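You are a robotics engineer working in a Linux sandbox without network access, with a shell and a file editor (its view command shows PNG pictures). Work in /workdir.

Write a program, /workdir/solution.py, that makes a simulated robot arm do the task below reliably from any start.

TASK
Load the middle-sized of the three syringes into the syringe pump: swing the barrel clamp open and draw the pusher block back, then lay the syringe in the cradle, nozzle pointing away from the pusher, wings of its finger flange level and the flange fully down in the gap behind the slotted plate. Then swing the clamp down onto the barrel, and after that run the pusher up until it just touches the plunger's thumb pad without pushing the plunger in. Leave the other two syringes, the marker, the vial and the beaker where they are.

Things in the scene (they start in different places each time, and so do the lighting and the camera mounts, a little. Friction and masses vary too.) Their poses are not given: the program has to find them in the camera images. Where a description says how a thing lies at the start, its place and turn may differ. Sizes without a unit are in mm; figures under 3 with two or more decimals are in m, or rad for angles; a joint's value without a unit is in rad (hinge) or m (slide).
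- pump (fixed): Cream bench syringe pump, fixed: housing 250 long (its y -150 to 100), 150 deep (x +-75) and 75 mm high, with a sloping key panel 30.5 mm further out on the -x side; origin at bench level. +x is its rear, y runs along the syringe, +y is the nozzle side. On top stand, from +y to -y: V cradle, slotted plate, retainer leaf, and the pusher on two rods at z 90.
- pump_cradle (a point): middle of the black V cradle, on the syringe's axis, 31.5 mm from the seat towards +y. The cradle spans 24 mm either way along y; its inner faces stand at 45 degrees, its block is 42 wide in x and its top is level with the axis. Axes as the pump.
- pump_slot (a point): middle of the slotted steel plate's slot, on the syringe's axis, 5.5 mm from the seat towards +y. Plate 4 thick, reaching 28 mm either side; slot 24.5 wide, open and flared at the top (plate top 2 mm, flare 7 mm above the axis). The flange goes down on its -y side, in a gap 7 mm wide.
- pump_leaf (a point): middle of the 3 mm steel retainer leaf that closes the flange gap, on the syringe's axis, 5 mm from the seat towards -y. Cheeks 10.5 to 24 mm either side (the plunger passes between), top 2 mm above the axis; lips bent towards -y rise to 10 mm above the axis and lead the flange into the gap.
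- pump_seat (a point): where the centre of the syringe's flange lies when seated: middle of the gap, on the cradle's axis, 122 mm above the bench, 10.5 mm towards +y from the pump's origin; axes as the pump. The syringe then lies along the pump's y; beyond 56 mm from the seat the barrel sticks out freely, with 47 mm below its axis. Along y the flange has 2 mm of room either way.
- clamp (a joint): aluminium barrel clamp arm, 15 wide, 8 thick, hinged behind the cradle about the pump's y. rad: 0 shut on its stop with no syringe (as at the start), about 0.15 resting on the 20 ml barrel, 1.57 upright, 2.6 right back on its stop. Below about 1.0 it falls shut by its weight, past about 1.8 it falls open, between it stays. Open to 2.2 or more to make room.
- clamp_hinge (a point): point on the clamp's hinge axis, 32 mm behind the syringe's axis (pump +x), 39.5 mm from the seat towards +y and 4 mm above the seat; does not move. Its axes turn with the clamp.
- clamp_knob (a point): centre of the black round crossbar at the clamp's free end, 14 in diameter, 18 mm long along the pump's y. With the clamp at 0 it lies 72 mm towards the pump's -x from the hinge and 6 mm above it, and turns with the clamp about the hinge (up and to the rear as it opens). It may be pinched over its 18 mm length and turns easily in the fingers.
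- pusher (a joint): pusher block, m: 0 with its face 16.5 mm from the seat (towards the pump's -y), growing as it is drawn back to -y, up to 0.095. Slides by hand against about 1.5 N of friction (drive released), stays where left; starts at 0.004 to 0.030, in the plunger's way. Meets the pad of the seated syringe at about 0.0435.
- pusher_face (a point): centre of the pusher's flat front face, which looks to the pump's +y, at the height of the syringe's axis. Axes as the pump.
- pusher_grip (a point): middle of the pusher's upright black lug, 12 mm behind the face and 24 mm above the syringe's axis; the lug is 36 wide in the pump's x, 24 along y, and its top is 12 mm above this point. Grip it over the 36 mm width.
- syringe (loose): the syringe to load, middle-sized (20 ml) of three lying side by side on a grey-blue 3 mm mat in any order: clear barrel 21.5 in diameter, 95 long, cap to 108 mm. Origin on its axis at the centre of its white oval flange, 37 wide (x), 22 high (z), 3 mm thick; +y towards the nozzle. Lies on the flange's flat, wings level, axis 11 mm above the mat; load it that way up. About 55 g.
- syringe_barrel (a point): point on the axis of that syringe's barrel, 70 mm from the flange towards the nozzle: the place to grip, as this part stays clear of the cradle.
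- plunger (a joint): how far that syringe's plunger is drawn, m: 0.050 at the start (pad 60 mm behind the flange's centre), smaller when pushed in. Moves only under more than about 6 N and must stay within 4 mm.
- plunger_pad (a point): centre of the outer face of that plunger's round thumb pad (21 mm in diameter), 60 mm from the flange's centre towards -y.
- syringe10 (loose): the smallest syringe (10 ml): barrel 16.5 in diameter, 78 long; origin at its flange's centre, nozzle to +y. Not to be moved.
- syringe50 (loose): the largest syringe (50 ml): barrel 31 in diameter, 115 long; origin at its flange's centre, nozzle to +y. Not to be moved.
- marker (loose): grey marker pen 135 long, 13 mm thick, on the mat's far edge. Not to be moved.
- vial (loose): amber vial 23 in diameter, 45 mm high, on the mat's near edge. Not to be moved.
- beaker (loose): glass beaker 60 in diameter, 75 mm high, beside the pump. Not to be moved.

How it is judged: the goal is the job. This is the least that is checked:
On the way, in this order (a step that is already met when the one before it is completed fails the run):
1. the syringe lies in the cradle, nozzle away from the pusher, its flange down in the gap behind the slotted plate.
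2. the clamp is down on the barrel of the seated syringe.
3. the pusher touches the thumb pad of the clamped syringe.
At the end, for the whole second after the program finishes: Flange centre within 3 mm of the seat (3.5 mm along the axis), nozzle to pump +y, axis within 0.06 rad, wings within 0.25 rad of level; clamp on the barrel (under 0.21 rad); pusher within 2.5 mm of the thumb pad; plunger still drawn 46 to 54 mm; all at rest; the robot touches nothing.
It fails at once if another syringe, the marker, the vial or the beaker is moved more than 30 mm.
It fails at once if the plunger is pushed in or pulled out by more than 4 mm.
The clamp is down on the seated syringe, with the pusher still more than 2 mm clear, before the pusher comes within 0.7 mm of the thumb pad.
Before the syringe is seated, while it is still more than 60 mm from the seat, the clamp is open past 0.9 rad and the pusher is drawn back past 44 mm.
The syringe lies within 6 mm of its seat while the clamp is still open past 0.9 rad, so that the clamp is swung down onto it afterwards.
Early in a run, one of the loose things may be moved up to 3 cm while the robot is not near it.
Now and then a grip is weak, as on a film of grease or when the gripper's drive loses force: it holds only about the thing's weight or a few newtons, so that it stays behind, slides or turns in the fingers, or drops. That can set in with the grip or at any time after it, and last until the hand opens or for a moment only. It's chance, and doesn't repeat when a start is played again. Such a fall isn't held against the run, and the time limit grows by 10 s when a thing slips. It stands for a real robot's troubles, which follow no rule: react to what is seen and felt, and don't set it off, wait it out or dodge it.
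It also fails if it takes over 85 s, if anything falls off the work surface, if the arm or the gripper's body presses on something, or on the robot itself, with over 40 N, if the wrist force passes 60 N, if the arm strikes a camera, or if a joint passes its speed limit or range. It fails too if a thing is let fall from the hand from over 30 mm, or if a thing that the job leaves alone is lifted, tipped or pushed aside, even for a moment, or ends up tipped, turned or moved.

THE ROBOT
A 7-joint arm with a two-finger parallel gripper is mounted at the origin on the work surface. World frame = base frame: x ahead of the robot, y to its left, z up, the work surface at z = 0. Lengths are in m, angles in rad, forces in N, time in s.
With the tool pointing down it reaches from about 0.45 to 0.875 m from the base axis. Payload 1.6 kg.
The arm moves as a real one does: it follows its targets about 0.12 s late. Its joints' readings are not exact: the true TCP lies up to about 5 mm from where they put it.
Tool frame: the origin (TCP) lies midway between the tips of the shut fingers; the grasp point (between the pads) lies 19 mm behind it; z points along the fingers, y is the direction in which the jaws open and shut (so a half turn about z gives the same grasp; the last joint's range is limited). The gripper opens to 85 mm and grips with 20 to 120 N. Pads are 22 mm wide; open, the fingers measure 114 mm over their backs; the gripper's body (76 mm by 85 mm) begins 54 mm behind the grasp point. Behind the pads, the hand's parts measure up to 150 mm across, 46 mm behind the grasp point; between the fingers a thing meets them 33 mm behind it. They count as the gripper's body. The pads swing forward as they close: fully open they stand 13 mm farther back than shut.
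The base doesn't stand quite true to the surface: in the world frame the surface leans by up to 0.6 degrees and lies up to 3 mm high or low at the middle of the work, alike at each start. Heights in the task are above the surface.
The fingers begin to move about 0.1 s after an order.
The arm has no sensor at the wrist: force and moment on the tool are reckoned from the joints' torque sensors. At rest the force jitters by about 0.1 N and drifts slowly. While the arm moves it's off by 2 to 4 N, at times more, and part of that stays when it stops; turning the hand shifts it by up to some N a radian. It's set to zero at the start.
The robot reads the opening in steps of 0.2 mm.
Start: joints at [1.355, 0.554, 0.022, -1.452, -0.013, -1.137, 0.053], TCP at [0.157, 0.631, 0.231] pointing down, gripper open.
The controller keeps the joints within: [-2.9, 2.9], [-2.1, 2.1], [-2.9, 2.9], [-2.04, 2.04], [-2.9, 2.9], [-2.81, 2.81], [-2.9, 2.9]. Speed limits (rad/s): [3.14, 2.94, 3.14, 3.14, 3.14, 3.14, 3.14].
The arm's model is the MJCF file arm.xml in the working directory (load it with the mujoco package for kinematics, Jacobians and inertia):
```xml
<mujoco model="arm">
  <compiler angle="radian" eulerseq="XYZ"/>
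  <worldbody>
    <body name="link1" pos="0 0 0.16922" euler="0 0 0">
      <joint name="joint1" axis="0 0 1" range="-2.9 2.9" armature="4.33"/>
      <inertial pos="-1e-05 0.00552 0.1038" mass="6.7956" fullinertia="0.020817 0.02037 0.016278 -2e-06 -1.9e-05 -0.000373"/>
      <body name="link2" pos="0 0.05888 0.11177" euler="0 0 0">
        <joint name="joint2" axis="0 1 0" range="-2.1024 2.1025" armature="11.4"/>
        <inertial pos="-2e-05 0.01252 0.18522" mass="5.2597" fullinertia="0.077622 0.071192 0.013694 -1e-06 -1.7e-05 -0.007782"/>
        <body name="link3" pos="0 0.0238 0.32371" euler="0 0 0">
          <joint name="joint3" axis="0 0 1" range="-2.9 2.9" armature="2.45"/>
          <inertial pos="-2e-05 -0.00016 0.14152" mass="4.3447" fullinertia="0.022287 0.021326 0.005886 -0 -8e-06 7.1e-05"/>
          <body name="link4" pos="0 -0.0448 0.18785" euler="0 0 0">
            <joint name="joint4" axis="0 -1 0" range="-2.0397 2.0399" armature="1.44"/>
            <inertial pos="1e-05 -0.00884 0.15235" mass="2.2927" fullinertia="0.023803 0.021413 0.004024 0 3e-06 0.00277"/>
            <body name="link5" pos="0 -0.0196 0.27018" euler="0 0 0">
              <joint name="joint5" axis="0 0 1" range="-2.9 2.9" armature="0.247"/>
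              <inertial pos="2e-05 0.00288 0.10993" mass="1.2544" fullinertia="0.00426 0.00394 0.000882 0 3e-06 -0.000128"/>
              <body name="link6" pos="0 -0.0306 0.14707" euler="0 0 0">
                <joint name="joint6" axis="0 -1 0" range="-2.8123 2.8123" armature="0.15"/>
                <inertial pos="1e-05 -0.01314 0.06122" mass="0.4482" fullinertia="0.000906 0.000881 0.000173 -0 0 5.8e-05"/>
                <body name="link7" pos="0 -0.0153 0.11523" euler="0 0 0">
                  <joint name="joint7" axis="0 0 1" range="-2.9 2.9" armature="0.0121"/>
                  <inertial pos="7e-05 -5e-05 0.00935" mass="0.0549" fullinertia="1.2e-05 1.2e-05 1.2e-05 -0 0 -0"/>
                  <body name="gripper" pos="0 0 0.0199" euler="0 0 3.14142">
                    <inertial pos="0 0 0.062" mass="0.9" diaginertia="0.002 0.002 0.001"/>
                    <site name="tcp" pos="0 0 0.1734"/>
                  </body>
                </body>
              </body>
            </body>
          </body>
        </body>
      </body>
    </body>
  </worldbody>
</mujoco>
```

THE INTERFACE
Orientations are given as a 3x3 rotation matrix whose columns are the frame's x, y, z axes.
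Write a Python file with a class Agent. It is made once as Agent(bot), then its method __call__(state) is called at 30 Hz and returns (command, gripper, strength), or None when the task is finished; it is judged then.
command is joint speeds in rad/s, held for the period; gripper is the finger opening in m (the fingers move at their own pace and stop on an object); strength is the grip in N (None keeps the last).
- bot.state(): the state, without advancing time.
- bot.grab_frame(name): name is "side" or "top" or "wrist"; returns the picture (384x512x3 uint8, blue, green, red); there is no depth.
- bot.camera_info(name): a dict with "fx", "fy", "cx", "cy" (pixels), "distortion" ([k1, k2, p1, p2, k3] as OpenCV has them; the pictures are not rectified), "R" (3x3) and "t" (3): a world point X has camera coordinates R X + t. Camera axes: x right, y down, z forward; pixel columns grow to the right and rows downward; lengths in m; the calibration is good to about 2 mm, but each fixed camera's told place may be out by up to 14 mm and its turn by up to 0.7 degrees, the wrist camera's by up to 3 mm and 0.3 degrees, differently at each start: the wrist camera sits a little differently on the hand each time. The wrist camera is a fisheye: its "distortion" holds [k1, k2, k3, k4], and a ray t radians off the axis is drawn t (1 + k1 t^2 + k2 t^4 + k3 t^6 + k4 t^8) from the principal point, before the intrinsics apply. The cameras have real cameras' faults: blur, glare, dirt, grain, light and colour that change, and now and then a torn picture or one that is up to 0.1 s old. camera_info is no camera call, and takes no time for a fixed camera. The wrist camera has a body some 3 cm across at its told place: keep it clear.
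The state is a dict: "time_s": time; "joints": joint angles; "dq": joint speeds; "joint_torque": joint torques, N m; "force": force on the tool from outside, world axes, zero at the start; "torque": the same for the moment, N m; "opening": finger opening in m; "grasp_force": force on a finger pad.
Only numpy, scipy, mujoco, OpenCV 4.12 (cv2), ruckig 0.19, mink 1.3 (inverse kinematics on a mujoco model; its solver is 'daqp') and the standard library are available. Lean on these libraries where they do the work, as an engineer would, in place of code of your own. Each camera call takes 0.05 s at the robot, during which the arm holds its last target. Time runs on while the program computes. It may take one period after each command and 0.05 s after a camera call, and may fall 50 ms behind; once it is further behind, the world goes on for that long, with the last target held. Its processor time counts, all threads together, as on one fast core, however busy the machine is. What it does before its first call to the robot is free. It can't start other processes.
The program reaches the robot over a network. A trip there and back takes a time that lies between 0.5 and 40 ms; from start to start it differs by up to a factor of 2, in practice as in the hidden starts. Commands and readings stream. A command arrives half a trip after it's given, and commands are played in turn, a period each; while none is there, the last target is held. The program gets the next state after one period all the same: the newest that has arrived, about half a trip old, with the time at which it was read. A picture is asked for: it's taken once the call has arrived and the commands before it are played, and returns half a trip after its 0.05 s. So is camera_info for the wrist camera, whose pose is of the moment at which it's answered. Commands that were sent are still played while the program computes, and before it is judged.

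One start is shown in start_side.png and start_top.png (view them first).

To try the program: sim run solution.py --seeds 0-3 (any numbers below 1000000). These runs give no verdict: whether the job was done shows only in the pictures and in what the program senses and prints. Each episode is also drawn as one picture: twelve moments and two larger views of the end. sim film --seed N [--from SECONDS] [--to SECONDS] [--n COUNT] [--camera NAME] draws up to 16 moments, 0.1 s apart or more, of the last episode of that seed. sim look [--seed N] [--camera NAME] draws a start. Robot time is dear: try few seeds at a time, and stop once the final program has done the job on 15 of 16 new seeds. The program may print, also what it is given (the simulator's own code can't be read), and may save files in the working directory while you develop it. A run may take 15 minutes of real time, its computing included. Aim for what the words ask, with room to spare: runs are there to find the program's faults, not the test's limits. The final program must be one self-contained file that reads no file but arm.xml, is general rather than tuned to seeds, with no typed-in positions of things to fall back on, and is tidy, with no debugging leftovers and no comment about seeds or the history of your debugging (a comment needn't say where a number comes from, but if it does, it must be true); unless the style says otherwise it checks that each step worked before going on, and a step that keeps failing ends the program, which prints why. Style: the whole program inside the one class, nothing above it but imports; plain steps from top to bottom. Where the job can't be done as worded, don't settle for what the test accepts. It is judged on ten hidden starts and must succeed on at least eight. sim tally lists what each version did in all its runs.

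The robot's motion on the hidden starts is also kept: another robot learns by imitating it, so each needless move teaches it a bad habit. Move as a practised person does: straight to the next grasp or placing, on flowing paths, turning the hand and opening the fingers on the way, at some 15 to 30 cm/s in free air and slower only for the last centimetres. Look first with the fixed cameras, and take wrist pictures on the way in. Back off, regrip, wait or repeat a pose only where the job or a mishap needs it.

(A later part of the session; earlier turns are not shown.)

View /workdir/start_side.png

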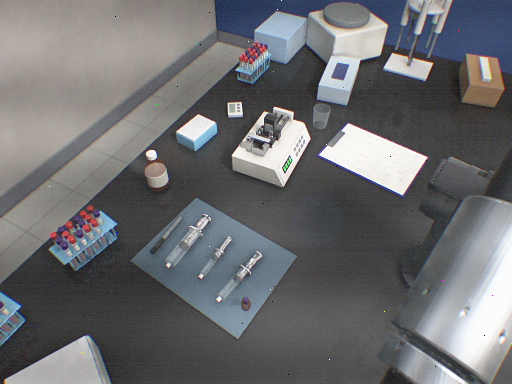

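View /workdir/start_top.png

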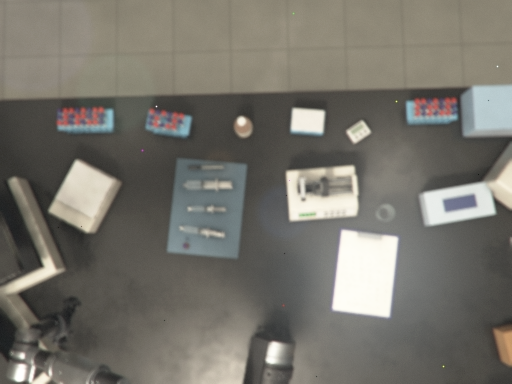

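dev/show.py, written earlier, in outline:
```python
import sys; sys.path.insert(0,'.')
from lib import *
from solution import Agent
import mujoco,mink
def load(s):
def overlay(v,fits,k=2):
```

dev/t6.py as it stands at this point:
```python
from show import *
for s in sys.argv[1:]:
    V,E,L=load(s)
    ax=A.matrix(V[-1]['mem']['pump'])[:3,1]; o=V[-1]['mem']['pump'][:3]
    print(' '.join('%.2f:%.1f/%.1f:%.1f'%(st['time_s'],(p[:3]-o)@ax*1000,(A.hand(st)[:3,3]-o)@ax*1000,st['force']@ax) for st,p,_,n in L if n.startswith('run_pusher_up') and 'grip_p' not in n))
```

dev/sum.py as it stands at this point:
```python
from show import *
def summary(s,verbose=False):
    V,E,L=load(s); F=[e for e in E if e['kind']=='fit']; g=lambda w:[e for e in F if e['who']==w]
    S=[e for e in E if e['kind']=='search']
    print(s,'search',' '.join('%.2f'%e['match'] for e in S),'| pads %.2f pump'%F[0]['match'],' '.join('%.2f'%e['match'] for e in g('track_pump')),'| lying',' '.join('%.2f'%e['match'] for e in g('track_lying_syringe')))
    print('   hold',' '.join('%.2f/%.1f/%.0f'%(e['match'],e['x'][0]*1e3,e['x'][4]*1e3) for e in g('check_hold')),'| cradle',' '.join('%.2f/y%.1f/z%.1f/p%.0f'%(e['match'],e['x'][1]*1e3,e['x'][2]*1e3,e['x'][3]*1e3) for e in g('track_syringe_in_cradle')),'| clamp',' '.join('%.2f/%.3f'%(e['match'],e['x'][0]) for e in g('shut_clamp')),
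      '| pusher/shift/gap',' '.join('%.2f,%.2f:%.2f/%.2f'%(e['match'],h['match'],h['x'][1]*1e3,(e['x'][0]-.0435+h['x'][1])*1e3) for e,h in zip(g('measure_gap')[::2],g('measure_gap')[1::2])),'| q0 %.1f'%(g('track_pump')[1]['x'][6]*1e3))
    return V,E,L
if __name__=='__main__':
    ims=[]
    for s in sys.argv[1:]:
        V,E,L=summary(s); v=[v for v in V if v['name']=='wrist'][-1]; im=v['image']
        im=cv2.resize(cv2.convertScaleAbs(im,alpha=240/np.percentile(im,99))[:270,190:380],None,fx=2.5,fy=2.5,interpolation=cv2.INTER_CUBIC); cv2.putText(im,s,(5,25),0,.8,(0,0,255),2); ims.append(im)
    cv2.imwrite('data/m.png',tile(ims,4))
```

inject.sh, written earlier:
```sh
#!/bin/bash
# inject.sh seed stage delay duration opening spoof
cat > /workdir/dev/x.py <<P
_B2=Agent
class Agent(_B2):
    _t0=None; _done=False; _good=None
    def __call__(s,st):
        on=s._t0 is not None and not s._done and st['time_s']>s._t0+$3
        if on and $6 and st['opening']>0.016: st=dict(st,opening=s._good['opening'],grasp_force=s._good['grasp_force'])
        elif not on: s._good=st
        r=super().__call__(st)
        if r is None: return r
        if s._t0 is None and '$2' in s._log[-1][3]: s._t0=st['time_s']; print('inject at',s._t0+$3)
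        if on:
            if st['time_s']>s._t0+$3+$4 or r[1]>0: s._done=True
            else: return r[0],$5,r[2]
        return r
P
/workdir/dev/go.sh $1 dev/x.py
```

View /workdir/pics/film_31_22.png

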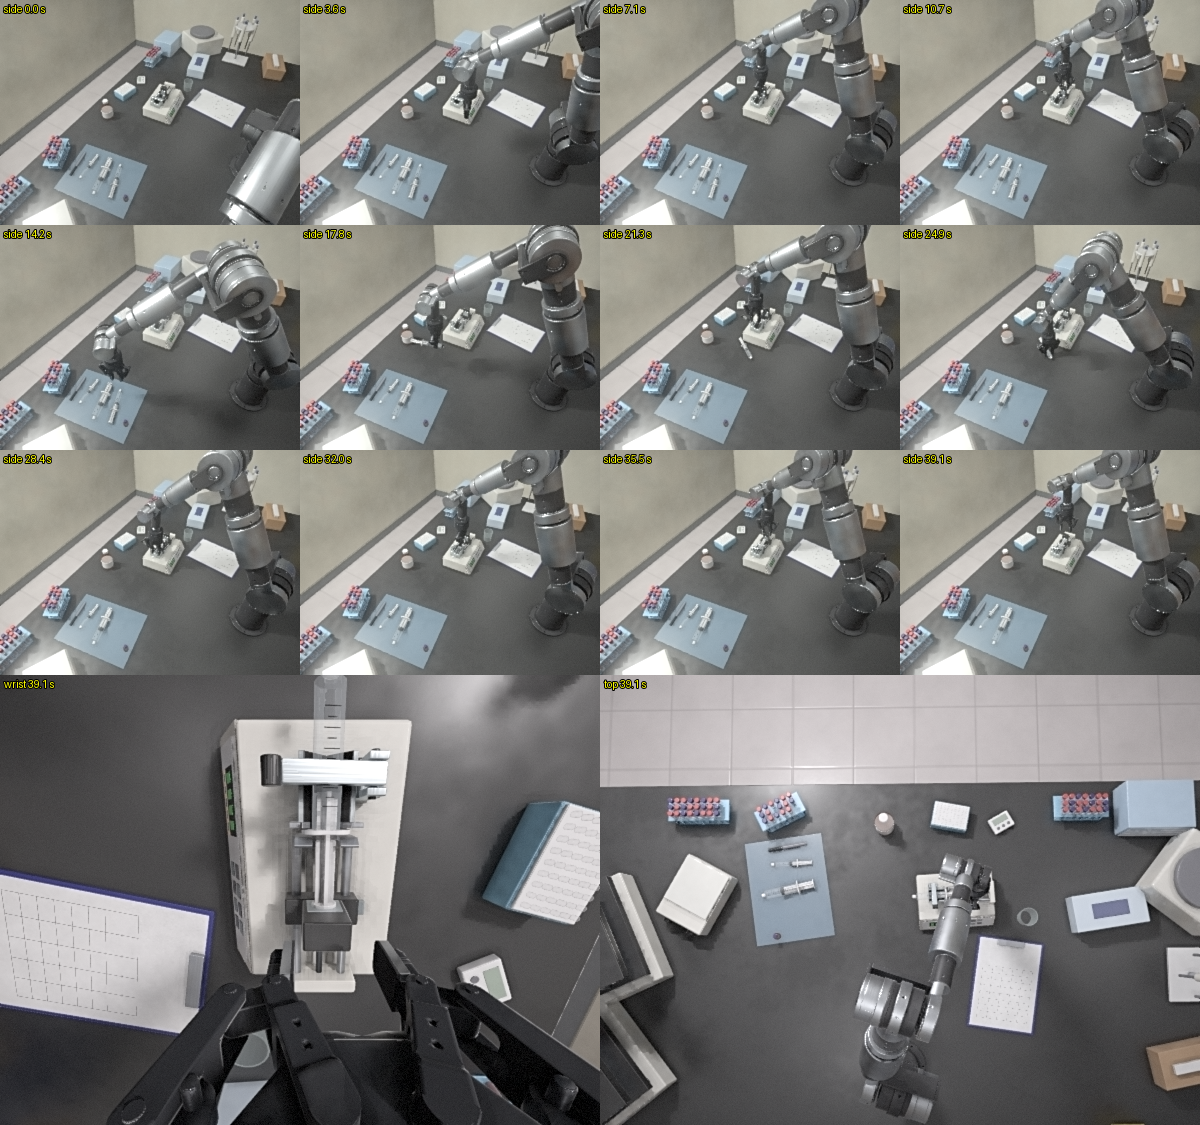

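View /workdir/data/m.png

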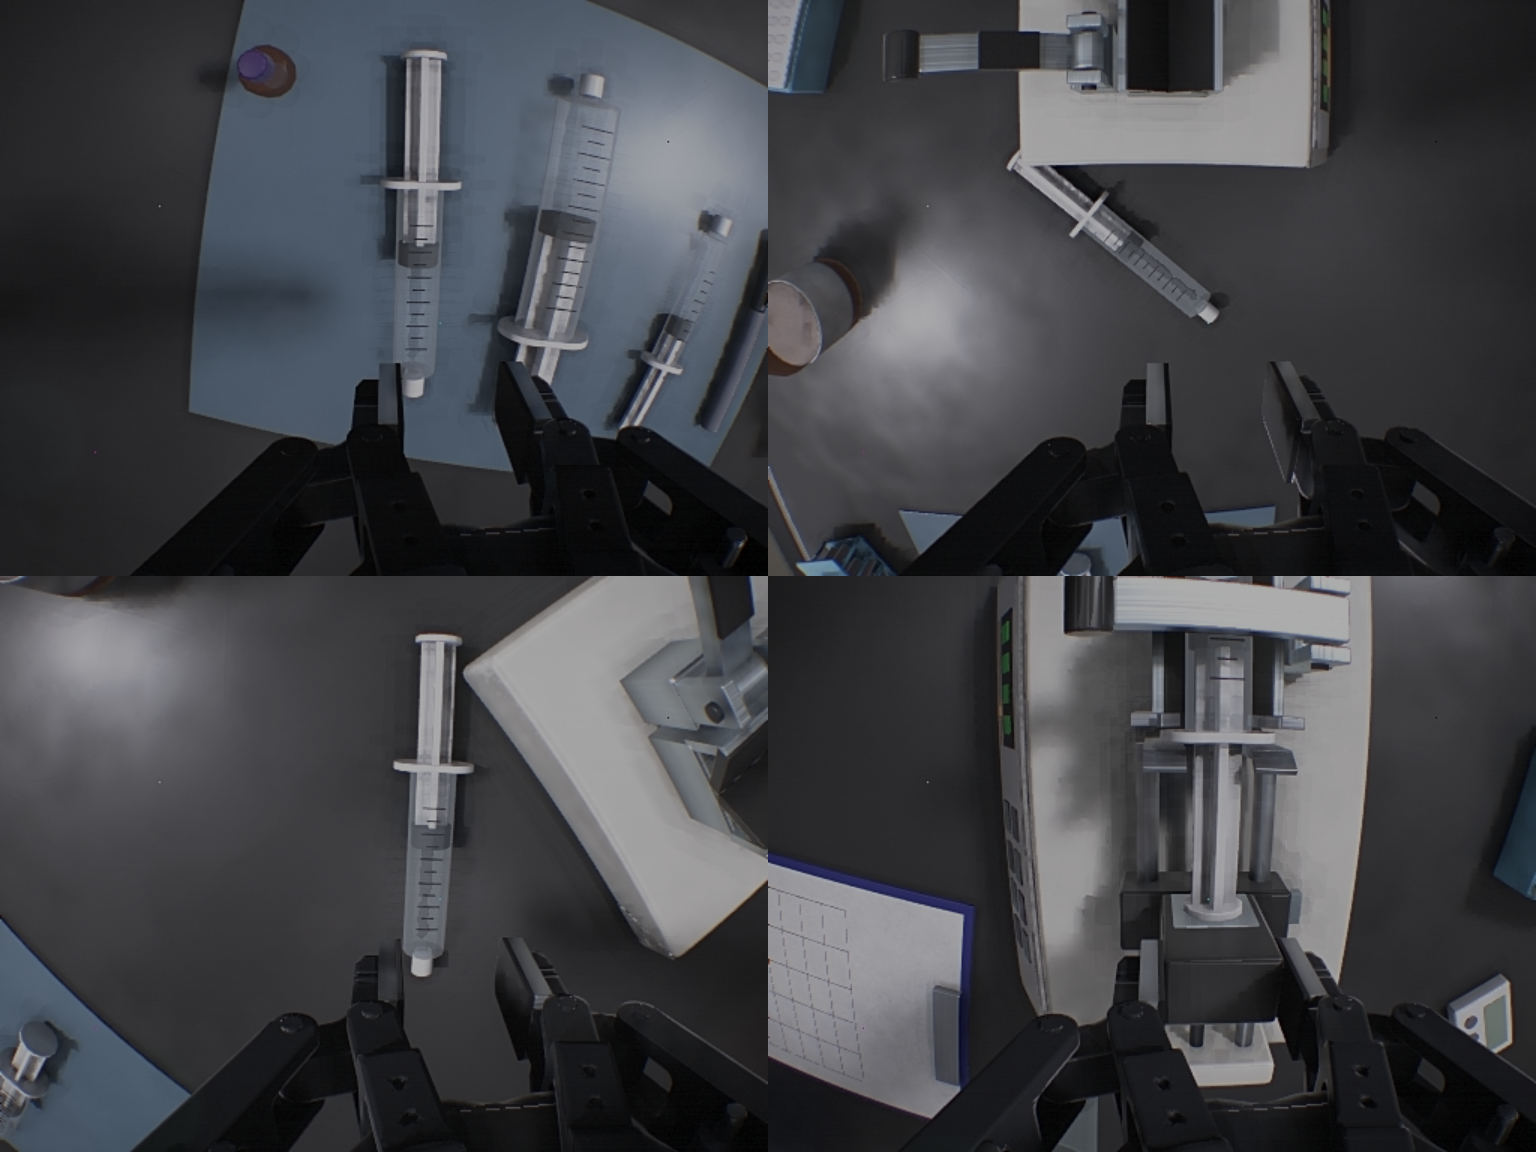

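```bash
cd /workdir && dev/inject.sh 23 carry_syringe 1.3 1.2 0.02137 True; python dev/show.py 23 | grep -v lambda | tail -22; dev/inject.sh 24 swing_clamp 2.2 0.4 0.03 False;  python dev/show.py 24 | grep -v lambda | head -22
```

```text
seed 23: ran (45.29 s, 1.91 s of it while the program computed)
  peaks: {'wrist_N': 39.69, 'joint_speed': 0.69}
  printed:
    inject at 16.5417
    24.5 s, load syringe: the hand has run into something.
    28.2 s, load syringe: the grip has gone weak.
    Done: the syringe is seated and clamped, and the pusher touches its thumb pad.
seed 23 drawn, picture: /workdir/pics/film_32_23.png
1 run
9 19.8 lay_syringe_back best lay_syringe_back [1520.    6.   16.] 0.00 cpu 0.346
10 26.0 <genexpr> fit track_lying_syringe [ 455.2  132.4   14.5   -0.4    0.1 -406.3] 0.79 cpu 0.036
10 26.0 <genexpr> fit track_lying_syringe [ 455.2  132.5   14.    -0.3    0.1 -406.4] 0.75 cpu 0.020
11 29.7 <genexpr> fit track_lying_syringe [ 455.5  132.4   14.2   -0.5    0.1 -409. ] 0.77 cpu 0.024
11 29.7 <genexpr> fit track_lying_syringe [ 455.5  132.5   13.9   -0.3    0.1 -409.1] 0.69 cpu 0.008
12 31.5 check_hold fit check_hold [ 0.1  0.1  0.1  0.2  2.  -6.9] 0.88 cpu 0.031
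13 33.3 check_hold fit check_hold [ 0.1 -0.   0.2  1.9  0.9  1.7] 0.89 cpu 0.036
14 34.5 check_seated best track_syringe_in_cradle [0. 0. 0. 0. 0. 0.] 0.00 cpu 0.068
14 34.5 check_seated fit track_syringe_in_cradle [ -0.1  -0.2  -1.1   2.9 -52.3   1.8] 0.91 cpu 0.040
15 38.7 shut_clamp fit track_pump [ 586.7 -114.2  124.1   -3.4    6.6 -145.    57.5] 0.85 cpu 0.051
15 38.7 shut_clamp fit shut_clamp [133.5] 0.82 cpu 0.048
15 38.7 shut_clamp best track_syringe_in_cradle [0. 1. 0. 0. 0. 0.] 0.00 cpu 0.112
15 38.7 shut_clamp fit track_syringe_in_cradle [ -0.2   0.6  -0.   -5.2 -37.5   5.5] 0.77 cpu 0.060
16 41.2 measure_gap best scan_pusher [57.5] 0.00 cpu 0.083
16 41.2 measure_gap fit track_pump [ 586.1 -114.1  123.5   -3.7    6.5 -144.8   58.2] 0.80 cpu 0.040
16 41.2 measure_gap fit measure_gap [58.3] 0.70 cpu 0.032
16 41.2 measure_gap best measure_gap [0. 1.] 0.00 cpu 0.068
16 41.2 measure_gap fit measure_gap [-0.1  0.4] 0.78 cpu 0.032
17 42.9 measure_gap best scan_pusher [40.4] 0.00 cpu 0.132
17 42.9 measure_gap fit measure_gap [40.9] 0.60 cpu 0.032
17 42.9 measure_gap best measure_gap [0. 0.] 0.00 cpu 0.068
17 42.9 measure_gap fit measure_gap [-0.1  0.3] 0.61 cpu 0.032
seed 24: ran (48.85 s, 16.74 s of it while the program computed)
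  peaks: {'wrist_N': 11.11, 'joint_speed': 0.67}
  printed:
    inject at 7.0
    7.8 s, open clamp: it has slipped out of the fingers.
    19.2 s, load syringe: the 20 ml syringe isn't where it seemed to be.
    24.1 s, load syringe: the 20 ml syringe isn't where it seemed to be.
    29.2 s, load syringe: the 20 ml syringe isn't where it seemed to be.
    35.7 s, load syringe: no camera shows the syringe.
    44.2 s, load syringe: no camera shows the syringe.
    Giving up: 'load syringe' failed 5 times.
seed 24 drawn, picture: /workdir/pics/film_33_24.png
1 run
0 0.1 calibrate_wrist_camera fit calibrate_wrist_camera [ 2.2  2.  -1.7  1.2 -0.7  0.4] 0.80 cpu 0.015
1 0.1 find_pump search find_pump [ 550.  -119.2  122.     0.     0.    58.4] 0.58 cpu 0.481
1 0.1 find_pump search find_pump [ 553.9 -115.1  122.     0.     0.    25.1] 0.59 cpu 0.032
2 0.2 find_pump search find_pump [ 570.7 -146.7  122.     0.     0.    25.1] 0.49 cpu 0.028
1 0.1 find_pump search find_pump [558. 208.   3.   0.   0.   0.] 0.58 cpu 0.208
4 4.9 approach_pump search approach_pump [ 565.3 -133.8  122.     0.     0.    25.1] 0.58 cpu 0.050
4 4.9 approach_pump fit track_pump [ 567.8 -132.8  123.3   -1.4    5.    15.2   15.4] 0.80 cpu 0.032
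4 4.9 approach_pump best scan_pusher [26.] 0.00 cpu 0.092
4 4.9 approach_pump fit track_pump [ 567.8 -132.8  123.5   -0.6    4.9   14.9   25. ] 0.94 cpu 0.032
5 10.0 find_clamp fit track_pump [ 567.4 -132.7  123.6   -0.6    5.8   14.7   25. ] 0.83 cpu 0.025
5 10.0 find_clamp best find_clamp [0.] 0.00 cpu 0.201
5 10.0 find_clamp fit find_clamp [-1.] 0.99 cpu 0.016
6 16.6 draw_pusher_back best scan_pusher [59.] 0.00 cpu 0.163
6 16.6 draw_pusher_back fit track_pump [ 566.2 -132.4  123.5   -1.1    6.8   14.1   59.6] 0.80 cpu 0.028
8 19.3 <genexpr> fit track_lying_syringe [  476.7   221.4    14.6     0.2     0.  -2948.3] 0.44 cpu 0.032
8 19.3 <genexpr> fit track_lying_syringe [  476.7   221.4    14.5     0.3     0.  -2948.4] 0.46 cpu 0.020
9 19.5 <genexpr> fit track_lying_syringe [  476.6   221.4    14.9     0.2     0.1 -2947. ] 0.43 cpu 0.028
9 19.5 <genexpr> fit track_lying_syringe [  476.6   221.3    14.6     0.3     0.  -2947.2] 0.45 cpu 0.016
13 24.1 <genexpr> fit track_lying_syringe [  476.8   221.2    14.     -0.2    -0.  -2948.1] 0.40 cpu 0.028
13 24.1 <genexpr> fit track_lying_syringe [  476.9   221.1    13.7    -0.2    -0.  -2948.3] 0.43 cpu 0.020
14 24.3 <genexpr> fit track_lying_syringe [  476.8   221.2    14.4    -0.      0.  -2948.2] 0.43 cpu 0.028
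14 24.3 <genexpr> fit track_lying_syringe [  476.8   221.1    14.     -0.1    -0.  -2948.4] 0.45 cpu 0.016
```

```bash
cd /workdir && python dev/show.py 24 | grep lambda | head -20; python - <<'E'
import sys; sys.path.insert(0,'dev')
from show import *
V,E,L=load(24)
f=[e for e in E if e['i']==8 and e['kind']=='fit']
ims=[cv2.resize(V[8]['image'],None,fx=2,fy=2),overlay(V[8],f[:1])]
cv2.imwrite('data/m.png',tile(ims,2))
E
sim film --seed 23 --from 16.4 --to 25.4 --n 16; python dev/t6.py 23 | tail -50
```

View /workdir/data/m.png

```text
3 0.7 find_syringe search <lambda> [  482.8   212.1    14.      0.      0.  -2943.2] 0.74 cpu 0.643
3 0.7 find_syringe search <lambda> [  486.4   194.5    14.      0.      0.  -2943.2] 0.43 cpu 0.008
3 0.7 find_syringe search <lambda> [  478.7   232.7    14.      0.      0.  -2943.2] 0.25 cpu 0.012
7 16.8 find_syringe search <lambda> [  482.4   211.3    14.      0.      0.  -2943.2] 0.74 cpu 0.037
7 16.8 find_syringe search <lambda> [  486.    193.6    14.      0.      0.  -2943.2] 0.42 cpu 0.012
7 16.8 find_syringe search <lambda> [  481.2   232.5    14.      0.      0.  -2943.2] 0.26 cpu 0.012
8 19.3 <genexpr> search <lambda> [  477.3   220.9    14.      0.      0.  -2959.8] 0.47 cpu 0.070
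8 19.3 <genexpr> search <lambda> [  475.6   222.1    14.      0.      0.  -2959.8] 0.21 cpu 0.020
8 19.3 <genexpr> search <lambda> [  485.2   178.1    14.      0.      0.  -2959.8] 0.15 cpu 0.036
9 19.5 <genexpr> search <lambda> [  477.3   220.9    14.      0.      0.  -2959.8] 0.47 cpu 0.071
9 19.5 <genexpr> search <lambda> [  475.6   222.1    14.      0.      0.  -2959.8] 0.21 cpu 0.022
9 19.5 <genexpr> search <lambda> [  485.2   178.1    14.      0.      0.  -2959.8] 0.15 cpu 0.031
10 20.9 find_lost_syringe search <lambda> [  452.7    68.1    11.      0.      0.  -1521.2] 0.45 cpu 0.750
10 20.9 find_lost_syringe search <lambda> [  443.9    64.7    11.      0.      0.  -1521.2] 0.51 cpu 0.012
10 20.9 find_lost_syringe search <lambda> [ 443.6   70.7   11.     0.     0.  1620.4] 0.39 cpu 0.016
10 20.9 find_lost_syringe search <lambda> [  444.6    66.     11.      0.      0.  -1554.3] 0.52 cpu 0.012
10 20.9 find_lost_syringe search <lambda> [  441.6    68.9    11.      0.      0.  -4695.9] 0.38 cpu 0.012
10 20.9 find_lost_syringe search <lambda> [397.  111.6  11.    0.    0.    0. ] 0.51 cpu 0.012
10 20.9 find_lost_syringe search <lambda> [ 403.   108.6   11.     0.     0.  3141.6] 0.36 cpu 0.012
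10 20.9 find_lost_syringe search <lambda> [  446.     66.4    11.      0.      0.  -1488.1] 0.46 cpu 0.012
picture: /workdir/pics/part_4_23.png
41.12:-86.0/-85.9:2.5 41.36:-85.8/-85.9:2.2 41.39:-85.3/-85.9:2.4 41.42:-84.4/-85.9:2.3 41.46:-83.1/-85.9:2.3 41.49:-81.6/-85.9:2.2 41.52:-79.9/-85.9:1.9 41.56:-78.3/-85.8:-0.8 41.59:-76.6/-85.4:-1.3 41.62:-75.0/-84.5:-1.0 41.66:-73.7/-83.2:-1.7 41.69:-72.9/-81.7:-0.6 41.73:-72.4/-80.2:-0.3 41.76:-72.1/-78.6:-2.3 41.79:-71.9/-77.3:-1.3 41.83:-71.7/-76.2:-0.6 41.86:-71.5/-75.4:-0.1 41.89:-71.3/-74.8:-1.0 41.92:-71.1/-74.5:-0.5 41.96:-70.9/-74.2:-0.3 41.99:-70.7/-74.0:0.1 42.02:-70.5/-73.9:-0.1 42.06:-70.3/-73.7:0.1 42.09:-70.1/-73.5:0.1 42.12:-69.9/-73.3:-0.1 42.16:-69.7/-73.1:-0.2 42.19:-69.5/-72.9:0.2 42.23:-69.3/-72.7:-0.1 42.26:-69.1/-72.4:-0.1 42.29:-68.9/-72.2:-0.8 42.33:-68.7/-71.9:-0.9 42.36:-68.5/-71.7:-0.2 42.39:-68.3/-71.4:-0.1 42.42:-68.1/-71.1:0.1 42.46:-67.9/-70.8:0.3 42.49:-67.9/-70.5:0.2 42.52:-67.9/-70.2:0.1 42.56:-67.9/-69.9:0.3 42.59:-67.9/-69.6:-0.2 42.62:-67.9/-69.4:-0.0 42.66:-67.9/-69.2:-0.4 42.69:-67.9/-69.1:-0.8 42.73:-67.9/-68.9:-0.8 42.76:-67.9/-68.7:-0.5 42.79:-67.9/-68.7:-0.7 42.83:-67.9/-68.6:-0.7 43.08:-67.9/-68.6:-0.8 43.12:-67.9/-68.6:-0.8 43.15:-67.9/-68.6:-0.7 43.18:-67.9/-68.6:-0.7 43.22:-67.9/-68.5:0.5 43.25:-67.9/-68.3:0.5
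Traceback (most recent call last):
  File "/workdir/dev/show.py", line 24, in <module>
    for e in E: print(e['i'],'%.1f'%V[e['i']]['time'],V[e['i']]['who'],e['kind'],e['who'],(e['x']*1000).round(1),'%.2f cpu %.3f'%(e['match'],e['cpu']))
                ~~~~~^^^^^^^^^^^^^^^^^^^^^^^^^^^^^^^^^^^^^^^^^^^^^^^^^^^^^^^^^^^^^^^^^^^^^^^^^^^^^^^^^^^^^^^^^^^^^^^^^^^^^^^^^^^^^^^^^^^^^^^^^^^^^^^^^^
BrokenPipeError: [Errno 32] Broken pipe
```

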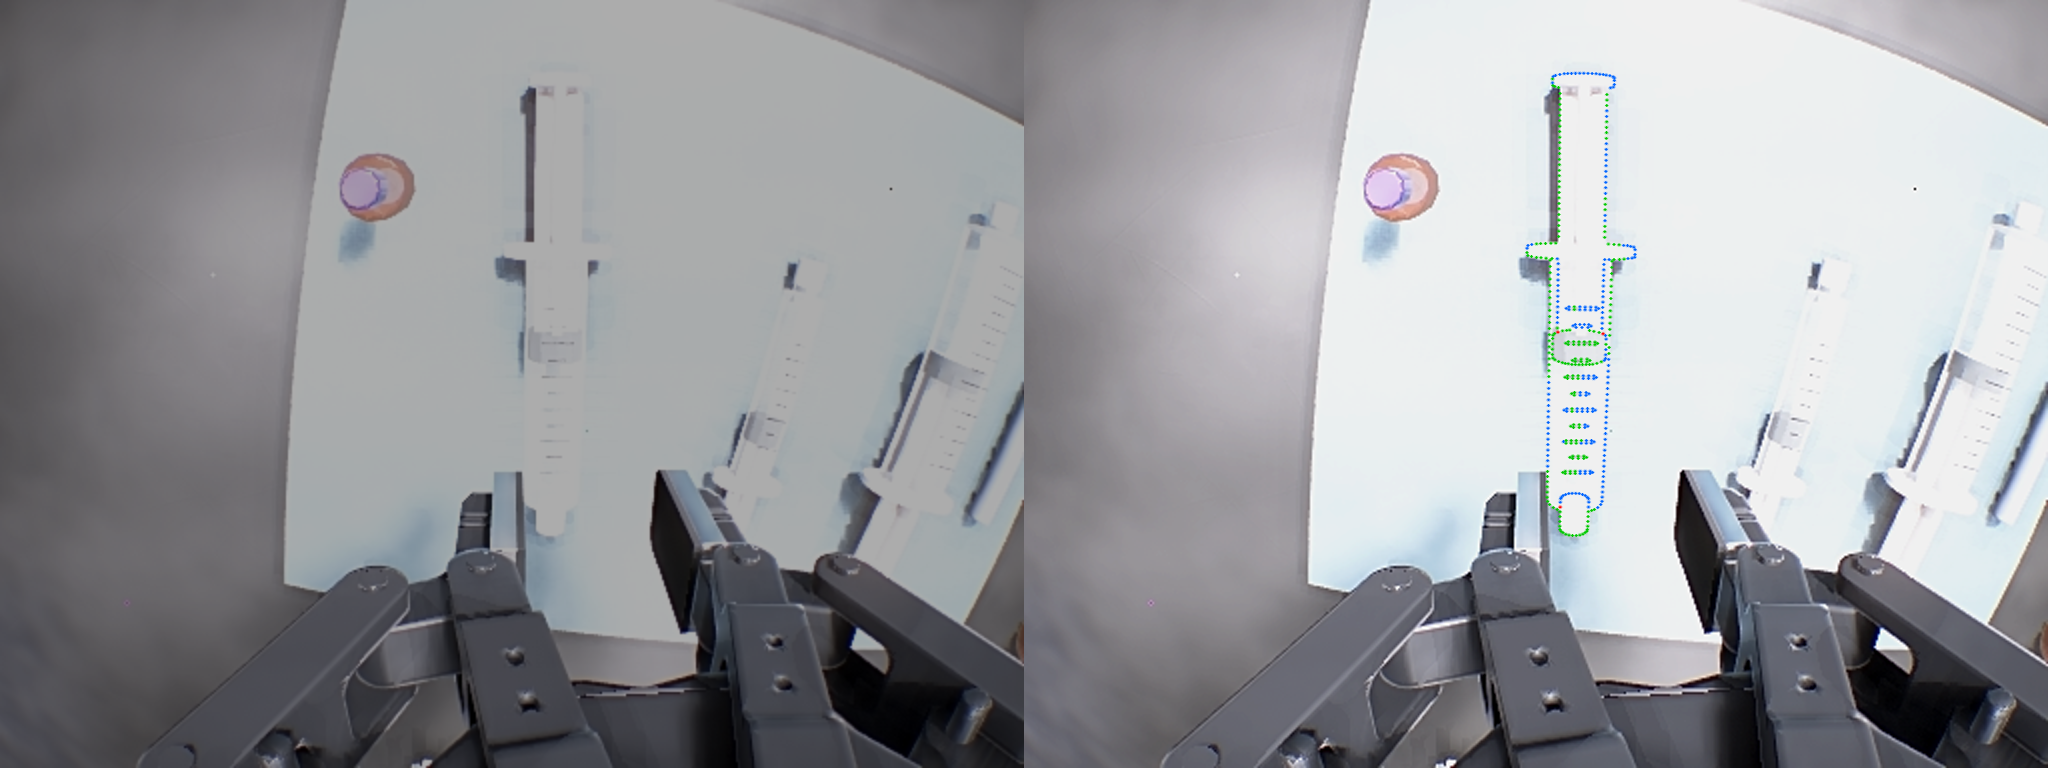

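View /workdir/pics/part_4_23.png

```bash
cd /workdir && python dev/show.py 23 f | awk '$1>16 && $1<29' | grep -v -e lambda | cut -c1-150; python dev/sum.py 23
```

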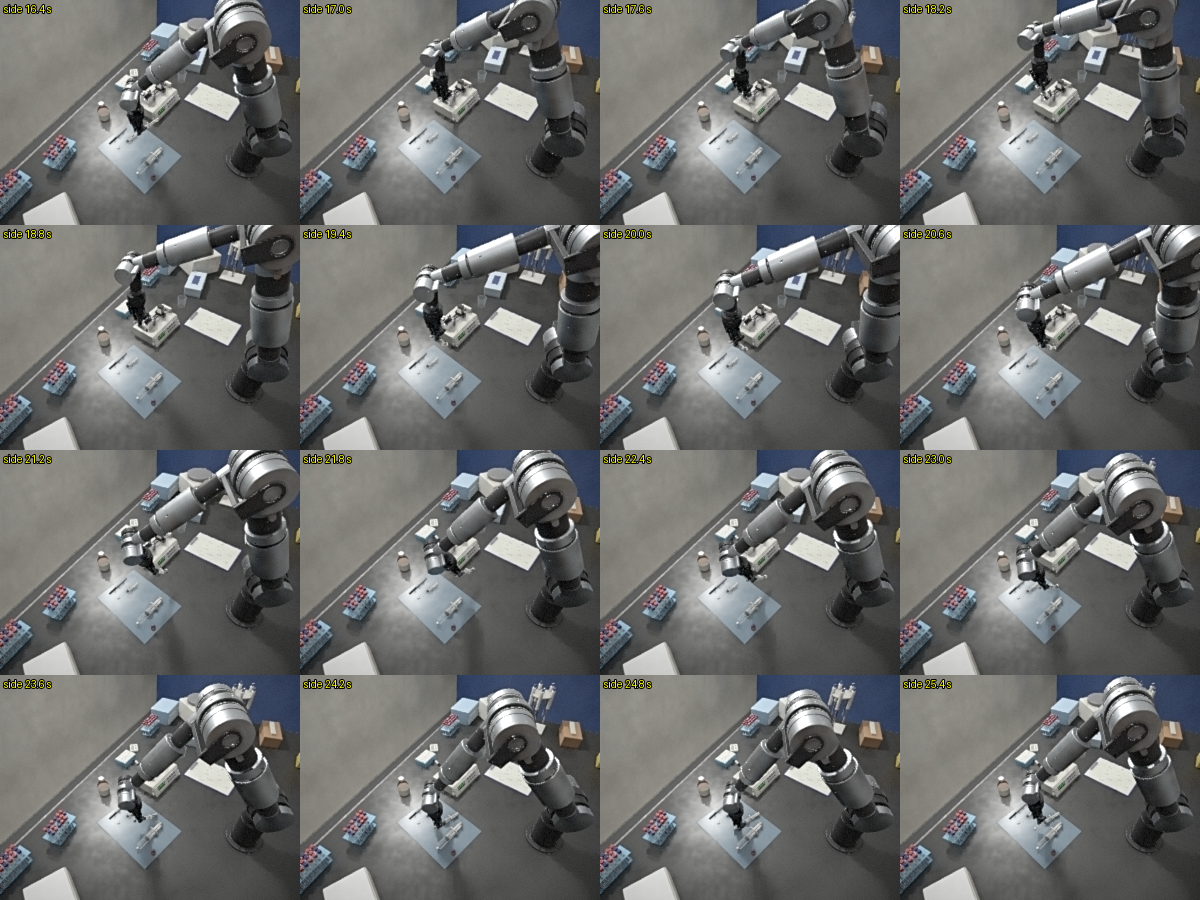

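```text
17 42.9 measure_gap best scan_pusher [40.4] 0.00 cpu 0.132
17 42.9 measure_gap fit measure_gap [40.9] 0.60 cpu 0.032
17 42.9 measure_gap best measure_gap [0. 0.] 0.00 cpu 0.068
17 42.9 measure_gap fit measure_gap [-0.1  0.3] 0.61 cpu 0.032
16.1 [498.5 193.5  82.9] [-12.6  -1.1  -2.2] 19.8 40 load_syringe/carry_syringe/follow
16.2 [506.5 174.4 110.1] [-13.4  -0.   -2.9] 19.8 40 load_syringe/carry_syringe/follow
16.3 [516.6 150.3 136.2] [-13.    0.9  -1.7] 19.8 40 load_syringe/carry_syringe/follow
16.4 [527.5 124.5 157.3] [-12.9  -1.2  -0.4] 19.8 40 load_syringe/carry_syringe/follow
16.5 [538.3  98.7 171.4] [-11.1  -0.8  -0.9] 19.8 40 load_syringe/carry_syringe/follow
16.6 [549.1  72.9 178.6] [-12.   -0.6  -0.5] 19.8 40 load_syringe/carry_syringe/follow
16.7 [560.   47.1 180.1] [-11.6  -0.8  -0.5] 19.8 40 load_syringe/carry_syringe/follow
16.8 [570.8  21.4 179.6] [-12.3  -0.4   0.5] 19.8 40 load_syringe/carry_syringe/follow
16.9 [580.9  -2.7 178.3] [-13.5   0.    0.1] 19.8 40 load_syringe/carry_syringe/follow
17.0 [588.9 -21.8 173.5] [-12.7  -2.    0.1] 19.8 40 load_syringe/carry_syringe/follow
17.1 [594.2 -34.4 166.1] [-18.    7.8   5.7] 19.8 40 load_syringe/carry_syringe/follow
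17.2 [587.3 -14.  177.5] [-12.8  25.3  34.7] 19.8 40 load_syringe/lay_syringe_back/wait
17.3 [587.3 -14.  177.5] [-11.   -3.1  -1.6] 19.8 40 load_syringe/lay_syringe_back/wait
17.4 [587.3 -14.  178.1] [-11.4  -3.   -0.8] 19.8 40 load_syringe/lay_syringe_back/move/follow
17.5 [587.3 -14.  182.8] [-10.8  -2.   -1.3] 19.8 40 load_syringe/lay_syringe_back/move/follow
17.6 [587.3 -14.  193.7] [-10.8  -2.5  -2.1] 19.8 40 load_syringe/lay_syringe_back/move/follow
17.7 [586.7 -12.5 208.3] [-12.8  -3.4  -2.6] 19.8 40 load_syringe/lay_syringe_back/move/follow
17.8 [584.   -6.3 223.3] [-12.5  -3.4  -2.6] 21.5 33 load_syringe/lay_syringe_back/move/follow
17.9 [579.1   5.2 238.3] [-11.7  -3.3  -0.6] 18.9 87 load_syringe/lay_syringe_back/move/follow
18.0 [573.2  18.9 253.2] [-11.9  -4.9  -1. ] 18.9 87 load_syringe/lay_syringe_back/move/follow
18.1 [567.3  32.7 266.4] [-10.6  -3.2  -2.1] 17.2 113 load_syringe/lay_syringe_back/move/follow
18.2 [561.4  46.5 274.1] [-12.6  -3.   -1.7] 17.2 113 load_syringe/lay_syringe_back/move/follow
18.3 [555.5  60.3 276.2] [-13.2  -4.   -2. ] 17.2 113 load_syringe/lay_syringe_back/move/follow
18.4 [549.6  74.1 276.3] [-12.7  -2.7  -0.4] 17.2 113 load_syringe/lay_syringe_back/move/follow
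18.5 [543.7  87.9 276.3] [-11.6  -2.2  -0.9] 17.2 113 load_syringe/lay_syringe_back/move/follow
18.6 [537.9 101.7 276.3] [-9.9 -4.  -1.4] 17.2 113 load_syringe/lay_syringe_back/move/follow
18.7 [532.  115.5 276.3] [-11.7  -3.6  -0.2] 17.2 113 load_syringe/lay_syringe_back/move/follow
18.8 [526.1 129.3 276.3] [-12.   -2.6  -0.3] 17.2 113 load_syringe/lay_syringe_back/move/follow
18.9 [520.2 143.1 276.3] [-11.7  -2.2   0.3] 17.2 113 load_syringe/lay_syringe_back/move/follow
19.0 [514.3 156.9 276.3] [-11.3  -1.8  -0.3] 17.2 113 load_syringe/lay_syringe_back/move/follow
19.1 [508.4 170.7 276.3] [-10.5  -4.1  -0.9] 17.2 113 load_syringe/lay_syringe_back/move/follow
19.2 [502.5 184.5 276.3] [-11.6  -1.7   0.6] 17.2 113 load_syringe/lay_syringe_back/move/follow
19.3 [496.7 197.9 276.3] [-11.9  -1.9  -0.8] 17.2 113 load_syringe/lay_syringe_back/move/follow
19.4 [492.3 208.3 276.3] [-13.8  -3.2   0.1] 17.2 113 load_syringe/lay_syringe_back/move/follow
19.5 [490.3 213.  276.3] [-12.2  -2.9  -1.9] 17.2 113 load_syringe/lay_syringe_back/move/follow
19.6 [490.  213.8 276.3] [-11.3  -2.9  -1.6] 17.2 113 load_syringe/lay_syringe_back/move/follow
20.0 [489.9 213.7 276.2] [-10.8  -2.1  -0.3] 17.2 113 load_syringe/lay_syringe_back/move/follow
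20.1 [489.  211.7 274.2] [-11.7  -1.4   0. ] 17.2 113 load_syringe/lay_syringe_back/move/follow
20.2 [486.4 205.8 268. ] [-13.2  -0.8  -0.5] 17.2 113 load_syringe/lay_syringe_back/move/follow
20.3 [482.3 196.7 258.6] [-12.6  -0.6   1.1] 17.2 113 load_syringe/lay_syringe_back/move/follow
20.4 [477.8 186.7 248.3] [-12.   -0.7   1.6] 17.2 113 load_syringe/lay_syringe_back/move/follow
20.5 [473.4 176.8 238. ] [-11.8  -1.5   0.7] 17.2 113 load_syringe/lay_syringe_back/move/follow
20.6 [468.9 166.8 227.7] [-13.   -0.3   0.7] 17.2 113 load_syringe/lay_syringe_back/move/follow
20.7 [464.5 156.9 217.4] [-12.8  -1.7   0.3] 17.2 113 load_syringe/lay_syringe_back/move/follow
20.8 [460.  146.9 207.1] [-12.8  -0.    0.7] 17.2 113 load_syringe/lay_syringe_back/move/follow
20.9 [455.6 137.  196.8] [-11.7  -1.1   0.6] 17.2 113 load_syringe/lay_syringe_back/move/follow
21.0 [451.1 127.  186.5] [-10.8  -0.2   2. ] 17.2 113 load_syringe/lay_syringe_back/move/follow
21.1 [446.6 117.1 176.2] [-12.3  -1.6   1.8] 17.2 113 load_syringe/lay_syringe_back/move/follow
21.2 [442.2 107.1 165.9] [-12.7   0.9   2.4] 17.2 113 load_syringe/lay_syringe_back/move/follow
21.3 [437.8  97.3 155.7] [-12.8  -0.9   1.3] 17.2 113 load_syringe/lay_syringe_back/move/follow
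21.4 [434.1  89.1 147.2] [-12.8  -0.1   0.9] 17.2 113 load_syringe/lay_syringe_back/move/follow
21.5 [432.2  84.8 142.8] [-12.1   0.4   1.3] 17.2 113 load_syringe/lay_syringe_back/move/follow
21.6 [431.8  83.9 141.8] [-11.9  -0.5   0.2] 17.2 113 load_syringe/lay_syringe_back/move/follow
21.7 [431.9  84.1 141.8] [-11.5  -1.1   1.8] 17.2 113 load_syringe/lay_syringe_back/follow
21.8 [433.   86.6 141.4] [-11.8  -0.8   2.1] 17.2 113 load_syringe/lay_syringe_back/follow
21.9 [436.2  93.7 140.1] [-11.4  -1.3   1.3] 17.2 113 load_syringe/lay_syringe_back/follow
22.0 [440.1 102.4 138.1] [-13.8  -2.    2. ] 17.2 113 load_syringe/lay_syringe_back/follow
22.1 [443.9 111.  135.7] [-12.7  -3.7   0.1] 17.2 113 load_syringe/lay_syringe_back/follow
22.2 [447.7 119.5 132.8] [-14.8  -2.4   1.6] 17.2 113 load_syringe/lay_syringe_back/follow
22.3 [451.4 127.8 129.6] [-13.1  -1.3  -0.3] 17.2 113 load_syringe/lay_syringe_back/follow
22.4 [455.  135.8 125.9] [-13.   -1.9   1.9] 17.2 113 load_syringe/lay_syringe_back/follow
22.5 [458.5 143.6 121.8] [-14.   -2.    1.7] 17.2 113 load_syringe/lay_syringe_back/follow
22.6 [461.8 151.  117.4] [-13.2  -2.8   0.9] 17.2 113 load_syringe/lay_syringe_back/follow
22.7 [465.  158.2 112.6] [-14.4  -2.7   1.8] 17.2 113 load_syringe/lay_syringe_back/follow
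22.8 [468.1 165.  107.5] [-13.6  -2.    0.1] 17.2 113 load_syringe/lay_syringe_back/follow
22.9 [471.  171.4 102. ] [-12.1  -0.8   0.7] 17.2 113 load_syringe/lay_syringe_back/follow
23.0 [473.7 177.4  96.3] [-13.1  -0.9   0.9] 17.2 113 load_syringe/lay_syringe_back/follow
23.1 [476.2 183.1  90.2] [-13.   -2.    0.6] 17.2 113 load_syringe/lay_syringe_back/follow
23.2 [478.5 188.3  83.9] [-12.7  -1.2   0.3] 17.2 113 load_syringe/lay_syringe_back/follow
23.3 [480.7 193.1  77.4] [-13.7  -4.    7.6] 17.2 112 load_syringe/lay_syringe_back/follow
23.4 [482.6 197.4  70.6] [-13.2  -1.4   6.8] 17.2 106 load_syringe/lay_syringe_back/follow
23.5 [484.3 201.2  63.6] [-10.8  -3.3   9.9] 17.2 106 load_syringe/lay_syringe_back/follow
23.6 [485.8 204.5  56.4] [-14.3  -1.1   7.2] 17.2 107 load_syringe/lay_syringe_back/follow
23.7 [487.1 207.4  49.1] [-13.7  -2.4   8.7] 17.2 109 load_syringe/lay_syringe_back/follow
23.8 [488.1 209.7  41.7] [-12.2  -3.3   8.9] 17.2 111 load_syringe/lay_syringe_back/follow
23.9 [488.9 211.5  34.1] [-12.7  -4.8   9.7] 17.2 112 load_syringe/lay_syringe_back/follow
24.0 [489.5 212.8  26.5] [-11.9  -3.8   7.7] 17.2 113 load_syringe/lay_syringe_back/follow
24.1 [489.9 213.6  19. ] [-12.4  -2.8   7.4] 17.2 111 load_syringe/lay_syringe_back/follow
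24.2 [490.  213.8  13.4] [-13.4   1.4   6.2] 17.2 109 load_syringe/lay_syringe_back/follow
24.3 [490.  213.8  11.7] [-10.3  -1.8   4.9] 17.2 108 load_syringe/lay_syringe_back/follow
24.4 [490.  213.8  11.6] [-11.3  -1.    4.1] 17.2 106 load_syringe/lay_syringe_back/move/follow
24.5 [490.  213.8  11.6] [-11.4  -0.9   4.6] 17.2 106 load_syringe/lay_syringe_back/settle/wait
24.6 [490.  213.8  11.6] [-11.5  -0.6   5.1] 17.2 106 release
24.7 [490.  213.8  11.6] [-11.5  -0.7   5.1] 17.2 106 release
24.8 [490.  213.8  11.7] [-12.4  -0.9   0.3] 29.3 0 load_syringe/pick_syringe/travel/follow
24.9 [490.  213.8  13.2] [-12.9  -0.4   0.5] 31.9 0 load_syringe/pick_syringe/travel/follow
25.0 [490.  213.8  20. ] [-12.1  -0.5   0.7] 31.9 0 load_syringe/pick_syringe/travel/follow
25.1 [490.  213.8  33.6] [-12.4  -1.4  -0.8] 31.9 0 load_syringe/pick_syringe/travel/follow
25.2 [489.9 213.6  51.8] [-12.3  -1.2  -1.6] 31.9 0 load_syringe/pick_syringe/travel/follow
25.3 [488.8 211.   70.8] [-12.7  -1.4  -0.8] 31.9 0 load_syringe/pick_syringe/travel/follow
25.4 [486.6 205.6  86.5] [-11.3   0.6  -2.2] 31.9 0 load_syringe/pick_syringe/travel/follow
25.5 [484.6 200.7  95.8] [-12.1   1.1  -1. ] 31.9 0 load_syringe/pick_syringe/travel/follow
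25.6 [484.  199.3  98.8] [-13.   -0.8  -0.4] 31.9 0 load_syringe/pick_syringe/travel/follow
25.7 [483.9 199.2  99. ] [-11.8  -1.7  -0.5] 31.9 0 load_syringe/pick_syringe/travel/follow
25.8 [483.9 199.2  99. ] [-13.   -0.5   0.1] 31.9 0 load_syringe/pick_syringe/settle/wait
25.9 [483.9 199.2  99. ] [-12.7  -0.6   0.1] 31.9 0 load_syringe/pick_syringe/settle/wait
26.2 [483.9 199.2  98.3] [-12.6  -1.    0.4] 31.9 0 load_syringe/pick_syringe/move/follow
26.3 [483.9 199.2  93.7] [-12.8  -1.   -0.1] 31.9 0 load_syringe/pick_syringe/move/follow
26.4 [483.9 199.   82.5] [-11.5  -1.7   1.1] 31.9 0 load_syringe/pick_syringe/move/follow
26.5 [483.8 198.9  65.1] [-14.1  -1.3   2. ] 31.9 0 load_syringe/pick_syringe/move/follow
26.6 [483.7 198.7  42.9] [-12.7  -0.9   2.3] 31.9 0 load_syringe/pick_syringe/move/follow
26.7 [483.7 198.6  22.5] [-13.6  -1.1   1.2] 31.9 0 load_syringe/pick_syringe/move/follow
26.8 [483.6 198.5  10.6] [-12.7  -1.9   0.4] 31.9 0 load_syringe/pick_syringe/move/follow
26.9 [483.6 198.5   7.6] [-12.5  -1.6  -0.2] 31.9 0 load_syringe/pick_syringe/move/follow
27.0 [483.6 198.5   7.5] [-13.9   1.2   0.2] 31.9 0 load_syringe/pick_syringe/grip
27.1 [483.6 198.5   7.5] [-13.9   0.1   0. ] 31.9 0 load_syringe/pick_syringe/grip
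27.2 [483.6 198.5   7.5] [-13.9  -0.8   0.5] 25.7 0 load_syringe/pick_syringe/grip/wait
27.3 [483.6 198.5   7.5] [-13.2  -1.5   2.5] 19.8 40 load_syringe/pick_syringe/grip/wait
27.4 [483.6 198.5   7.5] [-13.4  -1.1   0.9] 19.8 40 load_syringe/carry_syringe/follow
27.5 [483.6 198.5   9.1] [-13.4  -1.    1. ] 19.8 40 load_syringe/carry_syringe/follow
27.6 [483.6 198.5  10.7] [-14.2  -1.3  -0.7] 21.4 2 load_syringe/carry_syringe/follow
27.7 [483.6 198.5  10.9] [-14.   -1.3  -0.2] 21.4 2 load_syringe/lay_syringe_back/wait
27.8 [483.6 198.5  10.9] [-13.4  -0.7  -0.3] 21.4 2 load_syringe/lay_syringe_back/wait
27.9 [483.6 198.5  11. ] [-12.6  -1.1  -0.6] 21.4 2 load_syringe/lay_syringe_back/move/follow
28.0 [483.6 198.5  11.5] [-12.8  -1.   -0.8] 21.4 2 load_syringe/lay_syringe_back/move/follow
28.1 [483.6 198.5  11.5] [-13.   -1.6  -0.8] 21.4 2 load_syringe/lay_syringe_back/settle/wait
28.2 [483.6 198.5  11.5] [-13.1  -1.5  -1.4] 21.4 2 release/wait
28.3 [483.6 198.5  11.5] [-12.4  -1.6  -1.2] 21.4 2 release
28.4 [483.6 198.5  11.5] [-12.   -1.5  -1. ] 28.5 0 release
28.5 [483.6 198.5  12.1] [-12.3  -1.9  -1.2] 33.3 0 load_syringe/pick_syringe/travel/follow
28.6 [483.6 198.5  16.8] [-11.9  -1.3  -1.7] 33.3 0 load_syringe/pick_syringe/travel/follow
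28.7 [483.6 198.5  28.2] [-13.2  -2.2  -2.1] 33.3 0 load_syringe/pick_syringe/travel/follow
28.8 [483.6 198.5  45.3] [-12.7  -1.6  -2.5] 33.3 0 load_syringe/pick_syringe/travel/follow
28.9 [483.  197.   64.5] [-11.9  -0.5  -1.8] 33.3 0 load_syringe/pick_syringe/travel/follow
23 search 0.62 0.59 0.43 0.53 0.49 0.34 0.26 0.59 0.50 0.34 0.27 0.61 0.23 0.19 0.46 0.25 0.20 0.44 0.26 0.19 | pads 0.86 pump 0.85 0.88 0.78 0.85 0.80 | lying 0.87 0.85 0.79 0.75 0.77 0.69
   hold 0.92/0.1/-0 0.88/0.1/2 0.89/0.1/1 | cradle 0.91/y-0.2/z-1.1/p3 0.77/y0.6/z-0.0/p-5 | clamp 0.82/0.133 | pusher/shift/gap 0.70,0.78:0.43/15.18 0.60,0.61:0.30/-2.34 | q0 13.7
```

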